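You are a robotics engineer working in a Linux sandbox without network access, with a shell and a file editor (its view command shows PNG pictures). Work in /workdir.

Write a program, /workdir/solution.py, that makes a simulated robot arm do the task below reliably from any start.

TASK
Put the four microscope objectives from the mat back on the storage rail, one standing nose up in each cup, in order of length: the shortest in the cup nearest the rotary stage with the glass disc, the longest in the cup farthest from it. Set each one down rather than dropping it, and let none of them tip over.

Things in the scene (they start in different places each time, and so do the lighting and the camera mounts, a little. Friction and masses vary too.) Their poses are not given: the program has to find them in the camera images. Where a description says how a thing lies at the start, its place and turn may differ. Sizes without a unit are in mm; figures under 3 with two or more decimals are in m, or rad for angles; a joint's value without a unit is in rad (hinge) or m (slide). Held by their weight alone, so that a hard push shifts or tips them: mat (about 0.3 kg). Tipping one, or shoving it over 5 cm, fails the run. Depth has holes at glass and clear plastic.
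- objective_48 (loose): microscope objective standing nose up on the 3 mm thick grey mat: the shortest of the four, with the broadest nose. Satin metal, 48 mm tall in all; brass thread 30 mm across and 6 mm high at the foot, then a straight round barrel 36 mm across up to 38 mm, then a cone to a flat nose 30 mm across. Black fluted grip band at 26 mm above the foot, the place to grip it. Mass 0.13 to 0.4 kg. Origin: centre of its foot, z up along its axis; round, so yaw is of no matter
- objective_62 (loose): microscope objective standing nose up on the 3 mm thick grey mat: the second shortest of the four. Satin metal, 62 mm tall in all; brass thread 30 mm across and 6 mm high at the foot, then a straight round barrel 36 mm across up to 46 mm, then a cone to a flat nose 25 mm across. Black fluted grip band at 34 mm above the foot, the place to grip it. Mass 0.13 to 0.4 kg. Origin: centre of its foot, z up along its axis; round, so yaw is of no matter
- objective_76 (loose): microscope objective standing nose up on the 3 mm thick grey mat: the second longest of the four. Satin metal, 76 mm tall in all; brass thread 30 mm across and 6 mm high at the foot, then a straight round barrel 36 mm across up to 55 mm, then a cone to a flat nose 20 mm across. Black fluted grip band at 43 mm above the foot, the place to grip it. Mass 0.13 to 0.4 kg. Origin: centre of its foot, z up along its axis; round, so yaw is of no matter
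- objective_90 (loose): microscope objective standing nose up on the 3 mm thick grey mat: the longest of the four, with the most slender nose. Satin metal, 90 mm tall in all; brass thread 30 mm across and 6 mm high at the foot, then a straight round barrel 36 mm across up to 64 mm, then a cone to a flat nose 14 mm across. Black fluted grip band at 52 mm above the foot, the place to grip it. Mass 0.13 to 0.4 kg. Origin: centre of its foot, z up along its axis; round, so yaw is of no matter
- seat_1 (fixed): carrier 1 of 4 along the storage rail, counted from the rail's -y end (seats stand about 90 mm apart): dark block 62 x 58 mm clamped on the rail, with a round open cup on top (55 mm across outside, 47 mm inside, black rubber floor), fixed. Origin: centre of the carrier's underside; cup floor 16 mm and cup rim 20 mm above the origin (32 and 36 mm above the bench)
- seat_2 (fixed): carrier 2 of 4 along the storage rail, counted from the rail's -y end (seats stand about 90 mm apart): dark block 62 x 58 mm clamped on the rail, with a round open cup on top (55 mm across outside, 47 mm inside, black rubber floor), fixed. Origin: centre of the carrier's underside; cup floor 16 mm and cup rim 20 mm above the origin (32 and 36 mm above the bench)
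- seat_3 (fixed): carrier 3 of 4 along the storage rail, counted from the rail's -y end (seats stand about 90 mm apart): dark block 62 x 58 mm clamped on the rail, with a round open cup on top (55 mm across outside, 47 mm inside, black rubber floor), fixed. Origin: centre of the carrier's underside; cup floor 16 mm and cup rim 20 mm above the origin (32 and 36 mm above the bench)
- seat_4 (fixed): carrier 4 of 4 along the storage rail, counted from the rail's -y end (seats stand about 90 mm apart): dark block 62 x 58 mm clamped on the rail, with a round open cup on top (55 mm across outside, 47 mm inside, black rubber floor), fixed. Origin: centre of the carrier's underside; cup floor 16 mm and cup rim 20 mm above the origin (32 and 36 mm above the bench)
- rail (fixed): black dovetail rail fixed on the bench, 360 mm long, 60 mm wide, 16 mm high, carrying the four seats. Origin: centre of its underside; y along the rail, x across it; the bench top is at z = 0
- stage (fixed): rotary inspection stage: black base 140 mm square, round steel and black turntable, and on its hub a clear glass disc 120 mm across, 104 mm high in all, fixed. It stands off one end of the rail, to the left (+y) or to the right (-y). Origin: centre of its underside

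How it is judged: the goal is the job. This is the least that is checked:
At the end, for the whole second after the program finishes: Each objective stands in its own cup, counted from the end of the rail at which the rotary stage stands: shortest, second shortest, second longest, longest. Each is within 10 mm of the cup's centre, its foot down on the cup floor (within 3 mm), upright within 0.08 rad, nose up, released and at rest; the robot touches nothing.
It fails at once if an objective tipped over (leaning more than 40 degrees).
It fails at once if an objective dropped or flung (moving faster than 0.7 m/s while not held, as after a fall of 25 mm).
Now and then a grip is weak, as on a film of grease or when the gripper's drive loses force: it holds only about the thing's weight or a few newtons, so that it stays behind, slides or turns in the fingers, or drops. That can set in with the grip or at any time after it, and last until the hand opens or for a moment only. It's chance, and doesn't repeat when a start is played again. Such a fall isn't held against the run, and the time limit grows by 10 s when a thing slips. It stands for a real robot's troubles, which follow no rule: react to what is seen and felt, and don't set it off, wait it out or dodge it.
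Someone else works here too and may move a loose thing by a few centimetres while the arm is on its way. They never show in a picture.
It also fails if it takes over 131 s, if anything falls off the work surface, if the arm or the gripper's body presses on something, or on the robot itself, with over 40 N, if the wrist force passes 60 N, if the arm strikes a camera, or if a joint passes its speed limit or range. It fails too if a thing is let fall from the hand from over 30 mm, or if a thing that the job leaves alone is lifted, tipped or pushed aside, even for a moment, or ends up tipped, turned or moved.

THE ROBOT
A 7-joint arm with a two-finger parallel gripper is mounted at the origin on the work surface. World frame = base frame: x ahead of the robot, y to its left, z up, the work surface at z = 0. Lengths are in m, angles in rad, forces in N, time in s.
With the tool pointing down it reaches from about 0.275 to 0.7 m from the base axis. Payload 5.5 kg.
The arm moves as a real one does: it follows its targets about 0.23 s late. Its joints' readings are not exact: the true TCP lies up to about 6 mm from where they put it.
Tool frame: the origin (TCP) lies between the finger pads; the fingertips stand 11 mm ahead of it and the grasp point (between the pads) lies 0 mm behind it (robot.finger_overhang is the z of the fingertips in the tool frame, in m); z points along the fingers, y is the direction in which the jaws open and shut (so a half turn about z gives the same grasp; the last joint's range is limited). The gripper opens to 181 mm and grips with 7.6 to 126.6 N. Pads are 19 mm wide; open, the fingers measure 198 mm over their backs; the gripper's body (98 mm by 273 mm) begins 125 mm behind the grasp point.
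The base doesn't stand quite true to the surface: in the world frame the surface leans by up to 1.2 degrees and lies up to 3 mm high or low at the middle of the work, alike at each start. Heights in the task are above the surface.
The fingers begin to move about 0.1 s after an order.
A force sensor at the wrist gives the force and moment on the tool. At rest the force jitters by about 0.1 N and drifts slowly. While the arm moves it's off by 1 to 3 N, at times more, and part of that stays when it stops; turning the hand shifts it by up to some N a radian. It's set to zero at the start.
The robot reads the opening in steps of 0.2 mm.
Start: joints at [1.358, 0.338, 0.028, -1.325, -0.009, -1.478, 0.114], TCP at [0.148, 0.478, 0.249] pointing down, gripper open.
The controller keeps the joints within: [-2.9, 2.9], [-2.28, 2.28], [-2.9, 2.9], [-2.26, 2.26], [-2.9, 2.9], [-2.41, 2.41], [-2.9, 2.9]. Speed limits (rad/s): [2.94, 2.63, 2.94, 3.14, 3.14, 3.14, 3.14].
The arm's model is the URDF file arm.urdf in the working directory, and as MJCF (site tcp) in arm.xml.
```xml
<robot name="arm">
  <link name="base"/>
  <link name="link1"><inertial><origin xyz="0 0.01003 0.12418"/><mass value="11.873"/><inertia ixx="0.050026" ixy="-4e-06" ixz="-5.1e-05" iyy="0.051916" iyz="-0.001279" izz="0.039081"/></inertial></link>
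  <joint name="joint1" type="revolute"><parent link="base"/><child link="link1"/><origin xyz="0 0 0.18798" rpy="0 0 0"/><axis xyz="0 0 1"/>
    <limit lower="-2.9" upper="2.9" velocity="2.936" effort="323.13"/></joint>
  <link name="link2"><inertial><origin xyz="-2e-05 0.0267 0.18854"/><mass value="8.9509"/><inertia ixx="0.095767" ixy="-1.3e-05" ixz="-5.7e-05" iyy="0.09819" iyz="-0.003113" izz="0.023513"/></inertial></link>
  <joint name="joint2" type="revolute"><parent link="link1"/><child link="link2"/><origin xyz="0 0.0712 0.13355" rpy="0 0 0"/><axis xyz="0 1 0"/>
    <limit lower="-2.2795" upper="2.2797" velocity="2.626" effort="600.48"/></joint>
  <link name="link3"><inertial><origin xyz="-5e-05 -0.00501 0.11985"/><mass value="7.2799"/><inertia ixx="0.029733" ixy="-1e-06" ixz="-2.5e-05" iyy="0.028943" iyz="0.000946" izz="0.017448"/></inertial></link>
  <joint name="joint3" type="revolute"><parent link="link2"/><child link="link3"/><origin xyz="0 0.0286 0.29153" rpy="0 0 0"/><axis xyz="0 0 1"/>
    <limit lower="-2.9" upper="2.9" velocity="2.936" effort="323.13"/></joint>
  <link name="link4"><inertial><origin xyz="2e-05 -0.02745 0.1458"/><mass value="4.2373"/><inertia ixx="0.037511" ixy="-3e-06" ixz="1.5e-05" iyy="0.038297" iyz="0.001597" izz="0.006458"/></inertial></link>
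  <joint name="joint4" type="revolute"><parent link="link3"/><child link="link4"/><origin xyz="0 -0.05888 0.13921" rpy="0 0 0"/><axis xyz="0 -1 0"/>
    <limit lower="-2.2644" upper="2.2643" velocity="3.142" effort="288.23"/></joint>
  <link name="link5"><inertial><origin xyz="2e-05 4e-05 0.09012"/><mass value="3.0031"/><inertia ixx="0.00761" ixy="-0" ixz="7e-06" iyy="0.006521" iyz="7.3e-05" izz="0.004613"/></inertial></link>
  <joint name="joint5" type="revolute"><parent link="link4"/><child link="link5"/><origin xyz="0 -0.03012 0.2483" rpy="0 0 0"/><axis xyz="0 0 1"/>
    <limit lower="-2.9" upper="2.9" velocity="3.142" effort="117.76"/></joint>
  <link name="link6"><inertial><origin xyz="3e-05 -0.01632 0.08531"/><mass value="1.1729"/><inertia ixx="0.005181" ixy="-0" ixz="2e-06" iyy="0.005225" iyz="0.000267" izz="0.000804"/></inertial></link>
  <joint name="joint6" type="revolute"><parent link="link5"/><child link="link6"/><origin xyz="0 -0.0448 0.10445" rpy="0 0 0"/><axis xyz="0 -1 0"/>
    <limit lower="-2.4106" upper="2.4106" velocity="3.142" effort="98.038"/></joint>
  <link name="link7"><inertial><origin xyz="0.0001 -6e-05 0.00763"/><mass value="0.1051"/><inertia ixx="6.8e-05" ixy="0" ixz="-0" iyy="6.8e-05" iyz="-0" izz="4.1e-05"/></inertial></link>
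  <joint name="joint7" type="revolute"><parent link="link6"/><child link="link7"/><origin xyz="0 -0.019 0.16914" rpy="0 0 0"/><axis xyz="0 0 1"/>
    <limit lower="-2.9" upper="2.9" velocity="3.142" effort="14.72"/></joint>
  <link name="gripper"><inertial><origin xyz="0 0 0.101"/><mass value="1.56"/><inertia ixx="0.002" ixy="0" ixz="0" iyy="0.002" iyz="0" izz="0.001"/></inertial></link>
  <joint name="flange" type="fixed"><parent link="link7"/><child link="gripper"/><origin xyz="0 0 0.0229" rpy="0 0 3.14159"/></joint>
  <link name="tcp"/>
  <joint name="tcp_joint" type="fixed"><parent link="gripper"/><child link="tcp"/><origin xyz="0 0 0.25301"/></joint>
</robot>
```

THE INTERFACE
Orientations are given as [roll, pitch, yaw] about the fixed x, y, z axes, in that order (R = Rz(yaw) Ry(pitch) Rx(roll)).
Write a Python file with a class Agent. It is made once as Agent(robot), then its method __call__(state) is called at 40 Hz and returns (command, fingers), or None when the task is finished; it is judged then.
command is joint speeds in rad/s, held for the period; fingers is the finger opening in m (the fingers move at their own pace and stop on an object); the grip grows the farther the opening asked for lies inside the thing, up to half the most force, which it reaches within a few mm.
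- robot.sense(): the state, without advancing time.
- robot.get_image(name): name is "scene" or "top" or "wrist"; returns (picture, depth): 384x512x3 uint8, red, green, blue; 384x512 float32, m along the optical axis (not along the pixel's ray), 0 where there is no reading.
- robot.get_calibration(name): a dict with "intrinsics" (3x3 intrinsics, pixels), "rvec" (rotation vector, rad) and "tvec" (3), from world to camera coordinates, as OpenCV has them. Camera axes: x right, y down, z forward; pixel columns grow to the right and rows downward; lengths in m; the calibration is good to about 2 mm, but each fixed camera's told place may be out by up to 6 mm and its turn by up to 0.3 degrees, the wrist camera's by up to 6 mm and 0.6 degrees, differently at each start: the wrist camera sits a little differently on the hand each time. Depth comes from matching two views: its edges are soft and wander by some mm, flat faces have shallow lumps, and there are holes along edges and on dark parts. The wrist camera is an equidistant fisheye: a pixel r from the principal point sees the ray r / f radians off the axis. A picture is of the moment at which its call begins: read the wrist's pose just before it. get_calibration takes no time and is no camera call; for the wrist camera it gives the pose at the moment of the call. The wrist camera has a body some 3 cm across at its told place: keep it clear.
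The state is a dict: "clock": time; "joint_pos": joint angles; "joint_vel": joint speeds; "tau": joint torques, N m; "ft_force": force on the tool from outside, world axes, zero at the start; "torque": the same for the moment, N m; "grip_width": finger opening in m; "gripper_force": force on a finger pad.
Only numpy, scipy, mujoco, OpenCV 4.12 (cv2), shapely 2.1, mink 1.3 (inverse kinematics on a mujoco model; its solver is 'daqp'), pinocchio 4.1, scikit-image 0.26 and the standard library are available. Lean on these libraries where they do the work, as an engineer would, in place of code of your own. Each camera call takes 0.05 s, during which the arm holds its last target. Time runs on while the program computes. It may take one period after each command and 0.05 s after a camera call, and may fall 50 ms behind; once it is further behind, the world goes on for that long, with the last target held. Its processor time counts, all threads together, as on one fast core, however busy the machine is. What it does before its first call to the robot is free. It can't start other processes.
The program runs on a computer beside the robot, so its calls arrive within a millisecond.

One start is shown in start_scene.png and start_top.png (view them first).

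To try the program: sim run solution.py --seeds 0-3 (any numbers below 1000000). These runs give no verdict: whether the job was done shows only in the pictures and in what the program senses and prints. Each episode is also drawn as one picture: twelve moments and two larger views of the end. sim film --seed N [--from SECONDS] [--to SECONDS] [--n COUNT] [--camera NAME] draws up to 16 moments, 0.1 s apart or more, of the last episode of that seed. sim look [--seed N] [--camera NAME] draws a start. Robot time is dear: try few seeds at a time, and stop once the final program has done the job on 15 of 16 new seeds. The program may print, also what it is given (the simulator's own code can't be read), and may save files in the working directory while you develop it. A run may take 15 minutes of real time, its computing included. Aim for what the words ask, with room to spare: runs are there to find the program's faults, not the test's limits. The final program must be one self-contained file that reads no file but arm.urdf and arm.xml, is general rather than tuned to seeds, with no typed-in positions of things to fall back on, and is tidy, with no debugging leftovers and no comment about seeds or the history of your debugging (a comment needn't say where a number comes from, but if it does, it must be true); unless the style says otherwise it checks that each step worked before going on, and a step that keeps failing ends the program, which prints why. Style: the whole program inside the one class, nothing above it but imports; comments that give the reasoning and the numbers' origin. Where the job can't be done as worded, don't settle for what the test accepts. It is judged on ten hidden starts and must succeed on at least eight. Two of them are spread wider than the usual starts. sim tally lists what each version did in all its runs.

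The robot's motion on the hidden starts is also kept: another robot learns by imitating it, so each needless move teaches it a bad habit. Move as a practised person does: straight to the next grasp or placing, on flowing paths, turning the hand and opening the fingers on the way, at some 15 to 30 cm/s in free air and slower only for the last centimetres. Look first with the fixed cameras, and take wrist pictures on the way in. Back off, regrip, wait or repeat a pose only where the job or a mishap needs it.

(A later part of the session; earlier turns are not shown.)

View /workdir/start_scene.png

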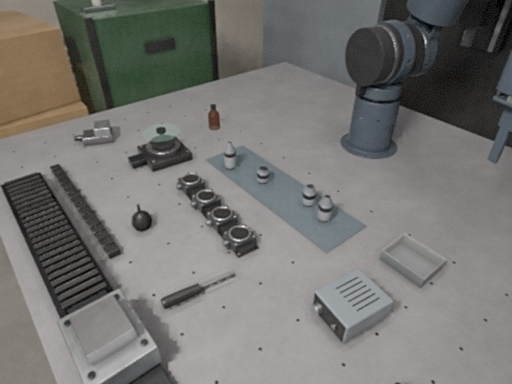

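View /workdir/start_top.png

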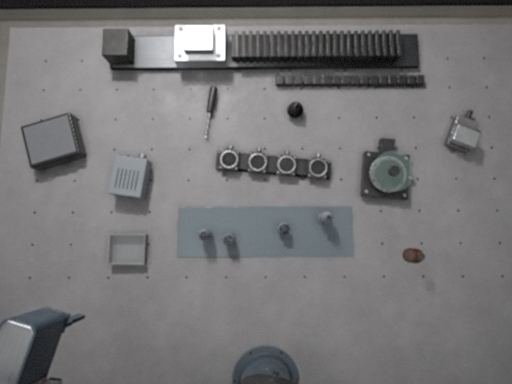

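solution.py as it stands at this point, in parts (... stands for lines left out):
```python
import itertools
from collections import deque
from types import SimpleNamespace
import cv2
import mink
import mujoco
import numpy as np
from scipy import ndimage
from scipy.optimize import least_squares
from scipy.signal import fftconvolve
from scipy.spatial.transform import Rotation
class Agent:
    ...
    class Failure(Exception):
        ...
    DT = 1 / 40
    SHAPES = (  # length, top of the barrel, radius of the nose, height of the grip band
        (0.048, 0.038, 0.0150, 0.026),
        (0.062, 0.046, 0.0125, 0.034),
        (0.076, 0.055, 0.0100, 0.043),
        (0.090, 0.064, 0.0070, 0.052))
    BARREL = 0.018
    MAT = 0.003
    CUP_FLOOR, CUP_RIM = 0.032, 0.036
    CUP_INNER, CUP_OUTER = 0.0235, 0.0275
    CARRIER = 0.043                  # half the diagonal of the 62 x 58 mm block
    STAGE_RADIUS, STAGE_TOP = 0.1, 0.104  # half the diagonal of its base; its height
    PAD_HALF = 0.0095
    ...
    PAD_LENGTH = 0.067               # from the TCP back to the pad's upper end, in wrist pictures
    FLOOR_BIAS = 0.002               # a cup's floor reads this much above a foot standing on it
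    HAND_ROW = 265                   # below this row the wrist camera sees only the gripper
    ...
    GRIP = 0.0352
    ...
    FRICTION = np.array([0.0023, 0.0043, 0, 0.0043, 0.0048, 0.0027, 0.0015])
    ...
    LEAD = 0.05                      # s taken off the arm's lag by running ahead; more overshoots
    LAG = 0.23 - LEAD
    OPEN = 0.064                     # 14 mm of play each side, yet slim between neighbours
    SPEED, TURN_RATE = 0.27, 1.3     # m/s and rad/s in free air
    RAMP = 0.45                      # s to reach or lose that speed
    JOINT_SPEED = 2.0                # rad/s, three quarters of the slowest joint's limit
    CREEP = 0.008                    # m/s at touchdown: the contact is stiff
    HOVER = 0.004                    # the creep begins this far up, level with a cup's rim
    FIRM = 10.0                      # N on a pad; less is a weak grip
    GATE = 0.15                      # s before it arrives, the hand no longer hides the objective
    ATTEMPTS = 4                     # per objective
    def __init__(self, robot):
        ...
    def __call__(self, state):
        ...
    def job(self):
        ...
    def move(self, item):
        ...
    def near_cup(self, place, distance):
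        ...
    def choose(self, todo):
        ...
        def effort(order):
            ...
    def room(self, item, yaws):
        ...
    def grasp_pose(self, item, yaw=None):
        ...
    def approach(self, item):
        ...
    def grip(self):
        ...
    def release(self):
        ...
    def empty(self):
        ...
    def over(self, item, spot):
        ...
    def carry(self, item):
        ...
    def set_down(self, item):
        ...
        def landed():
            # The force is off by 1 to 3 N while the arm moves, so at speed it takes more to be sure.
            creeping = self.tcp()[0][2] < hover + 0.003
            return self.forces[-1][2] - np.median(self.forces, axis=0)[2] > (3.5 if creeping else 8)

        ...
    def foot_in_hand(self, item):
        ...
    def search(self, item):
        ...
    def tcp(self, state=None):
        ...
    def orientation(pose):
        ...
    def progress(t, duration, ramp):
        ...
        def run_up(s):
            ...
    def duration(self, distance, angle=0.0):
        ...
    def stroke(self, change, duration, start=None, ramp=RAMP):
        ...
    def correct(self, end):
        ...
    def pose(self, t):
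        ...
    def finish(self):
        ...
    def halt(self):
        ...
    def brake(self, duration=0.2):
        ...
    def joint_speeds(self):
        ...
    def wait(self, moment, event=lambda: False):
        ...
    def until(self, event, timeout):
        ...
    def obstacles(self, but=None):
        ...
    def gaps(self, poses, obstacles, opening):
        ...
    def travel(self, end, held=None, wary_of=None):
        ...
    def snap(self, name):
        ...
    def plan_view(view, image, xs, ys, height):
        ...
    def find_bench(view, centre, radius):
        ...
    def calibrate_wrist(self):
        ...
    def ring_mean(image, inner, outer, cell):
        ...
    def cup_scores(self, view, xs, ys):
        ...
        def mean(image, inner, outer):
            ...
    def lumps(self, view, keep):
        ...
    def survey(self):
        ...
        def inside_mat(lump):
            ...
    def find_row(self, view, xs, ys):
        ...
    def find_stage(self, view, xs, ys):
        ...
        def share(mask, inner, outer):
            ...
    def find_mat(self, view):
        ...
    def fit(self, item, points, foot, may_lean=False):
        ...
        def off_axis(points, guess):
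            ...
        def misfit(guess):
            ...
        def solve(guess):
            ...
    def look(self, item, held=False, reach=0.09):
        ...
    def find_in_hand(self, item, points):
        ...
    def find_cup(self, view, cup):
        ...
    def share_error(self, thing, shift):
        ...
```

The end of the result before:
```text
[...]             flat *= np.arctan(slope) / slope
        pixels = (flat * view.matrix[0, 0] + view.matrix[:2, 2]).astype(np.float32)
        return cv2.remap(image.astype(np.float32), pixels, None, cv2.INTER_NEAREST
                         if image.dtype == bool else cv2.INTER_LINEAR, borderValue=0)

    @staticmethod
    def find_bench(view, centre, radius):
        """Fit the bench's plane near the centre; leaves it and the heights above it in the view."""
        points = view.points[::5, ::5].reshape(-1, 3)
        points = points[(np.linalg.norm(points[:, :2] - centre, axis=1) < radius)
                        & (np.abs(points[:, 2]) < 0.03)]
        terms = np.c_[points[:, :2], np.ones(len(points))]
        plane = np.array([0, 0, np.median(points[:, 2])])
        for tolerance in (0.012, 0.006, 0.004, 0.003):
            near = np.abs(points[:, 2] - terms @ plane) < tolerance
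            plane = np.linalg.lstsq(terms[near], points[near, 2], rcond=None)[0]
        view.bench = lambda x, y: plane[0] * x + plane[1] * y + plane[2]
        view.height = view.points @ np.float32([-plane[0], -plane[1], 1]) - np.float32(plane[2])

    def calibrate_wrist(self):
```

```bash
cd /workdir; sed -i 's/(3.5 if creeping else 8)/(4 if creeping else 8)/' solution.py; md5sum solution.py; sim run solution.py --seeds 1000-1007
```

```text
eb4abc241d86c8a00e84b2c72f788e2b  solution.py
seed 1000: ran (24.05 s)
  peaks (forces smoothed over 0.04 s; joint_speed as a share of its limit): {'wrist_N': 29.85, 'joint_speed': 0.37}
  printed:
    All four objectives stand in their cups
seed 1001: ran (23.75 s, 0.07 s of it while the program computed)
  peaks (forces smoothed over 0.04 s; joint_speed as a share of its limit): {'wrist_N': 32.86, 'joint_speed': 0.37}
  printed:
    All four objectives stand in their cups
seed 1002: ran (21.72 s, 0.07 s of it while the program computed)
  peaks (forces smoothed over 0.04 s; joint_speed as a share of its limit): {'wrist_N': 27.66, 'joint_speed': 0.37}
  printed:
    All four objectives stand in their cups
seed 1003: ran (25.12 s, 0.07 s of it while the program computed)
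  peaks (forces smoothed over 0.04 s; joint_speed as a share of its limit): {'wrist_N': 25.73, 'joint_speed': 0.41}
  printed:
    All four objectives stand in their cups
seed 1004: ran (25.05 s)
  peaks (forces smoothed over 0.04 s; joint_speed as a share of its limit): {'wrist_N': 23.03, 'joint_speed': 0.38}
  printed:
    All four objectives stand in their cups
seed 1005: ran (22.77 s, 0.05 s of it while the program computed)
  peaks (forces smoothed over 0.04 s; joint_speed as a share of its limit): {'wrist_N': 31.85, 'joint_speed': 0.35}
  printed:
    All four objectives stand in their cups
seed 1006: ran (23.75 s)
  peaks (forces smoothed over 0.04 s; joint_speed as a share of its limit): {'wrist_N': 27.95, 'joint_speed': 0.38}
  printed:
    All four objectives stand in their cups
seed 1007: ran (24.02 s, 0.09 s of it while the program computed)
  peaks (forces smoothed over 0.04 s; joint_speed as a share of its limit): {'wrist_N': 27.79, 'joint_speed': 0.36}
  printed:
    All four objectives stand in their cups
seed 1000 drawn, picture: /workdir/pics/film_60_1000.png
seed 1001 drawn, picture: /workdir/pics/film_60_1001.png
seed 1002 drawn, picture: /workdir/pics/film_60_1002.png
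seed 1003 drawn, picture: /workdir/pics/film_60_1003.png
seed 1004 drawn, picture: /workdir/pics/film_60_1004.png
seed 1005 drawn, picture: /workdir/pics/film_60_1005.png
seed 1006 drawn, picture: /workdir/pics/film_60_1006.png
seed 1007 drawn, picture: /workdir/pics/film_60_1007.png
8 run
```

```bash
cd /workdir; sim run solution.py --seeds 1008-1015 | grep -v drawn
cat > ends.py <<'E'
import cv2,glob,numpy as np,sys
fs=sorted(glob.glob('pics/film_*_10??.png'),key=lambda f:f[-8:])
T=[]
for f in fs:
    im=cv2.imread(f);a=cv2.resize(im[490:640,940:1170],None,fx=2,fy=2,interpolation=cv2.INTER_CUBIC);b=cv2.resize(im[715:965,0:600],(720,300))
    T.append(cv2.putText(np.hstack([a,b]),f[-8:-4],(5,20),0,.7,(0,0,255),2))
for k in (0,1):cv2.imwrite('e%d.png'%k,np.vstack([np.hstack(T[8*k+i:8*k+i+2]) for i in range(0,8,2)]))
E
python ends.py
```

View /workdir/e0.png

View /workdir/e1.png

```text
seed 1008: ran (23.13 s, 0.06 s of it while the program computed)
  peaks (forces smoothed over 0.04 s; joint_speed as a share of its limit): {'wrist_N': 28.3, 'joint_speed': 0.36}
  printed:
    All four objectives stand in their cups
seed 1009: ran (25.12 s)
  peaks (forces smoothed over 0.04 s; joint_speed as a share of its limit): {'wrist_N': 28.52, 'joint_speed': 0.42}
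  printed:
    All four objectives stand in their cups
seed 1010: ran (25.82 s, 0.05 s of it while the program computed)
  peaks (forces smoothed over 0.04 s; joint_speed as a share of its limit): {'wrist_N': 29.45, 'joint_speed': 0.31}
  printed:
    All four objectives stand in their cups
seed 1011: ran (23.33 s, 0.08 s of it while the program computed)
  peaks (forces smoothed over 0.04 s; joint_speed as a share of its limit): {'wrist_N': 30.11, 'joint_speed': 0.33}
  printed:
    All four objectives stand in their cups
seed 1012: ran (25.72 s)
  peaks (forces smoothed over 0.04 s; joint_speed as a share of its limit): {'wrist_N': 31.15, 'joint_speed': 0.43}
  printed:
    All four objectives stand in their cups
seed 1013: ran (23.95 s)
  peaks (forces smoothed over 0.04 s; joint_speed as a share of its limit): {'wrist_N': 27.93, 'joint_speed': 0.44}
  printed:
    All four objectives stand in their cups
seed 1014: ran (25.89 s, 0.09 s of it while the program computed)
  peaks (forces smoothed over 0.04 s; joint_speed as a share of its limit): {'wrist_N': 26.43, 'joint_speed': 0.33}
  printed:
    All four objectives stand in their cups
seed 1015: ran (23.9 s)
  peaks (forces smoothed over 0.04 s; joint_speed as a share of its limit): {'wrist_N': 26.62, 'joint_speed': 0.35}
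  printed:
    All four objectives stand in their cups
8 run
```

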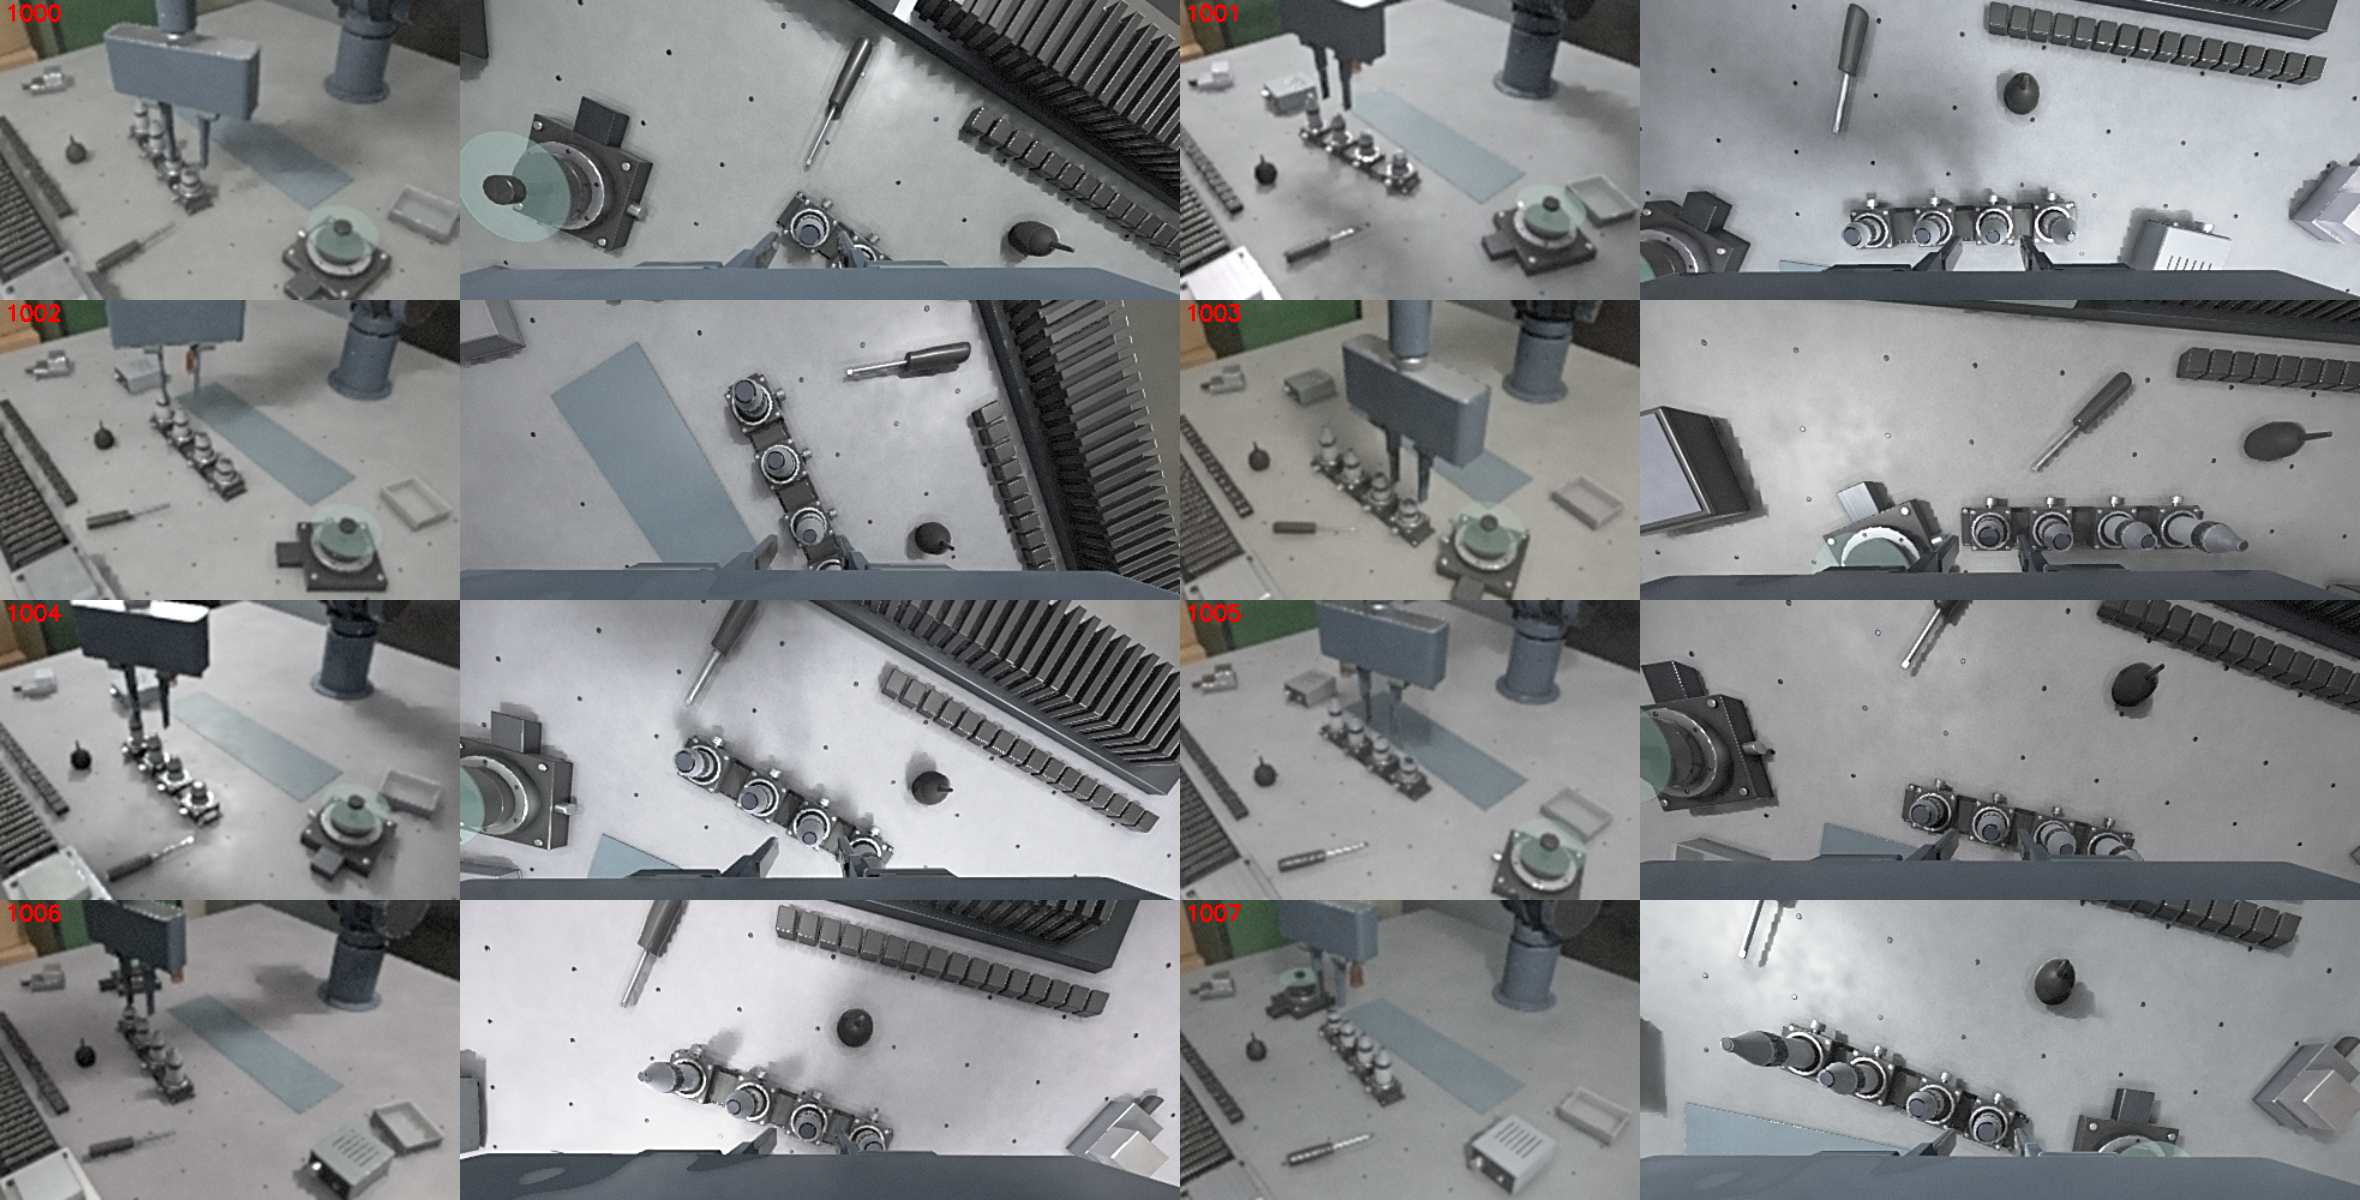

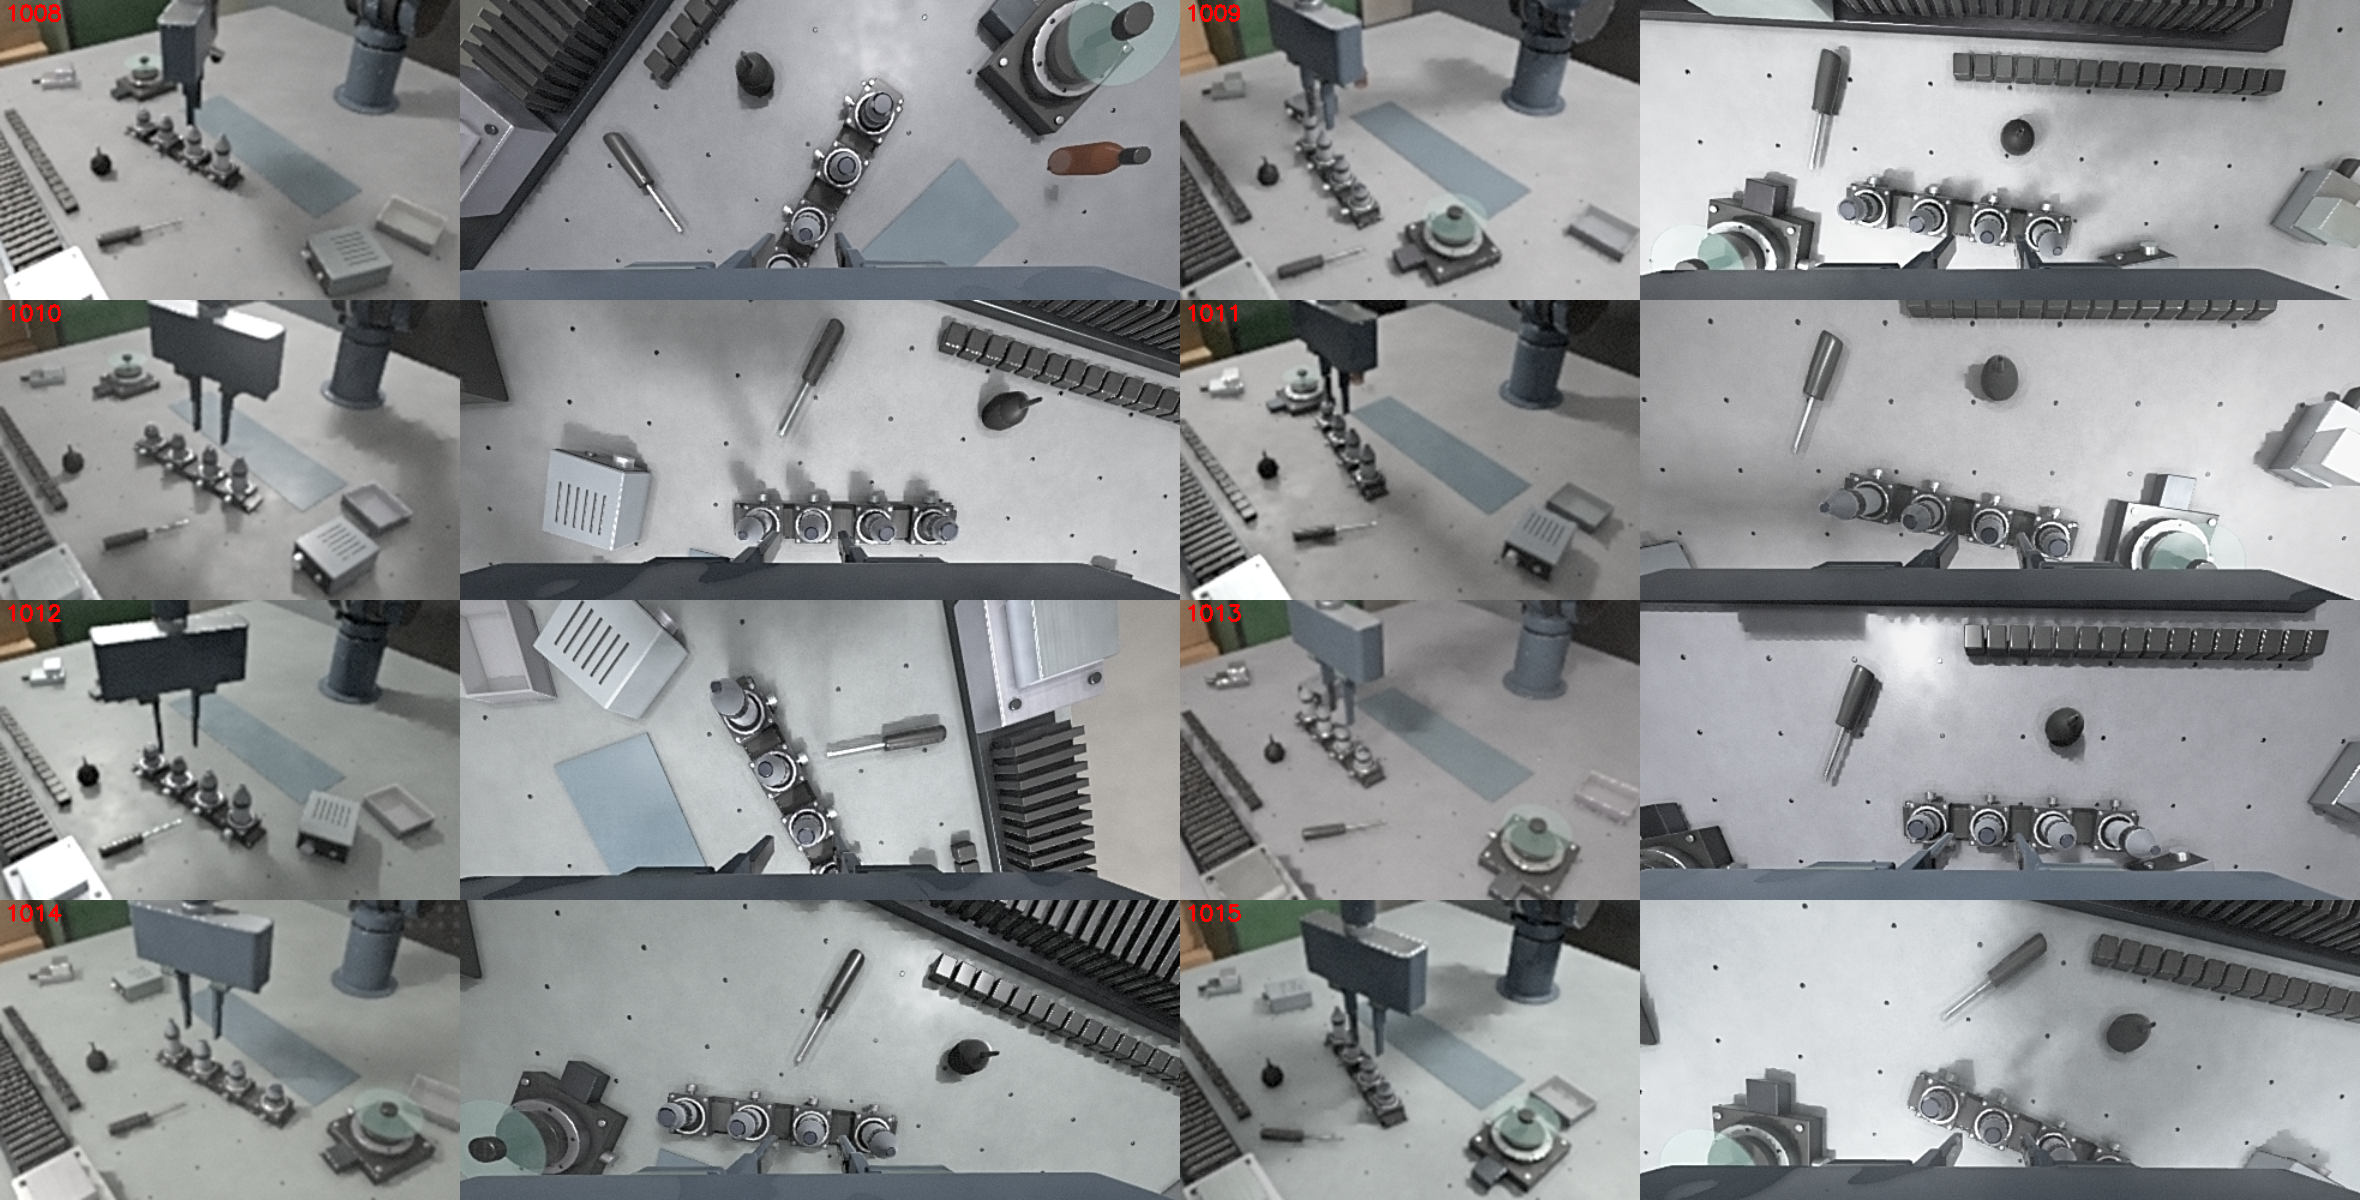

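```bash
cd /workdir; sim tally | tail -40; mkdir -p /tmp/scratch; for f in *; do case $f in solution.py|arm.urdf|arm.xml|pics|start_scene.png|start_top.png) ;; *) mv "$f" /tmp/scratch/;; esac; done; ls; md5sum solution.py; grep -ni "seed\|debug" solution.py; wc -l solution.py
```

```text
versions 1-4: 16 runs
version 5, dev.py: 2 runs, on seeds 0-1; peak wrist force 61 N, highest fall 0 mm, largest shift of a thing to be left alone 0 mm
version 6, dev.py: 1 runs, on seeds 0; peak wrist force 61 N, highest fall 0 mm, largest shift of a thing to be left alone 0 mm
version 7, dev.py: 2 runs, on seeds 0-1; peak wrist force 50 N, highest fall 0 mm, largest shift of a thing to be left alone 0 mm
version 8, dev.py: 4 runs, on seeds 0-3; peak wrist force 20 N, highest fall 160 mm, largest shift of a thing to be left alone 2 mm
version 9, dev.py: 4 runs, on seeds 0-3; peak wrist force 28 N, highest fall 0 mm, largest shift of a thing to be left alone 0 mm
version 10, dev.py: 8 runs, on seeds 4-11; peak wrist force 39 N, highest fall 0 mm, largest shift of a thing to be left alone 0 mm
version 11, dev.py: 4 runs, on seeds 12-15; peak wrist force 35 N, highest fall 0 mm, largest shift of a thing to be left alone 0 mm
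version 12, dev.py: 4 runs, on seeds 16-19; peak wrist force 29 N, highest fall 0 mm, largest shift of a thing to be left alone 0 mm
version 13, devf.py: 2 runs, on seeds 20-21; peak wrist force 27 N, highest fall 0 mm, largest shift of a thing to be left alone 0 mm
version 14, devf.py: 3 runs, on seeds 0-2; peak wrist force 29 N, highest fall 28 mm, largest shift of a thing to be left alone 0 mm
version 15, devf.py: 2 runs, on seeds 0-1; peak wrist force 29 N, highest fall 0 mm, largest shift of a thing to be left alone 0 mm
version 16, solution.py as it stands: 16 runs, on seeds 1000-1015; peak wrist force 33 N, highest fall 0 mm, largest shift of a thing to be left alone 0 mm
arm.urdf
arm.xml
pics
solution.py
start_scene.png
start_top.png
eb4abc241d86c8a00e84b2c72f788e2b  solution.py
766 solution.py
```

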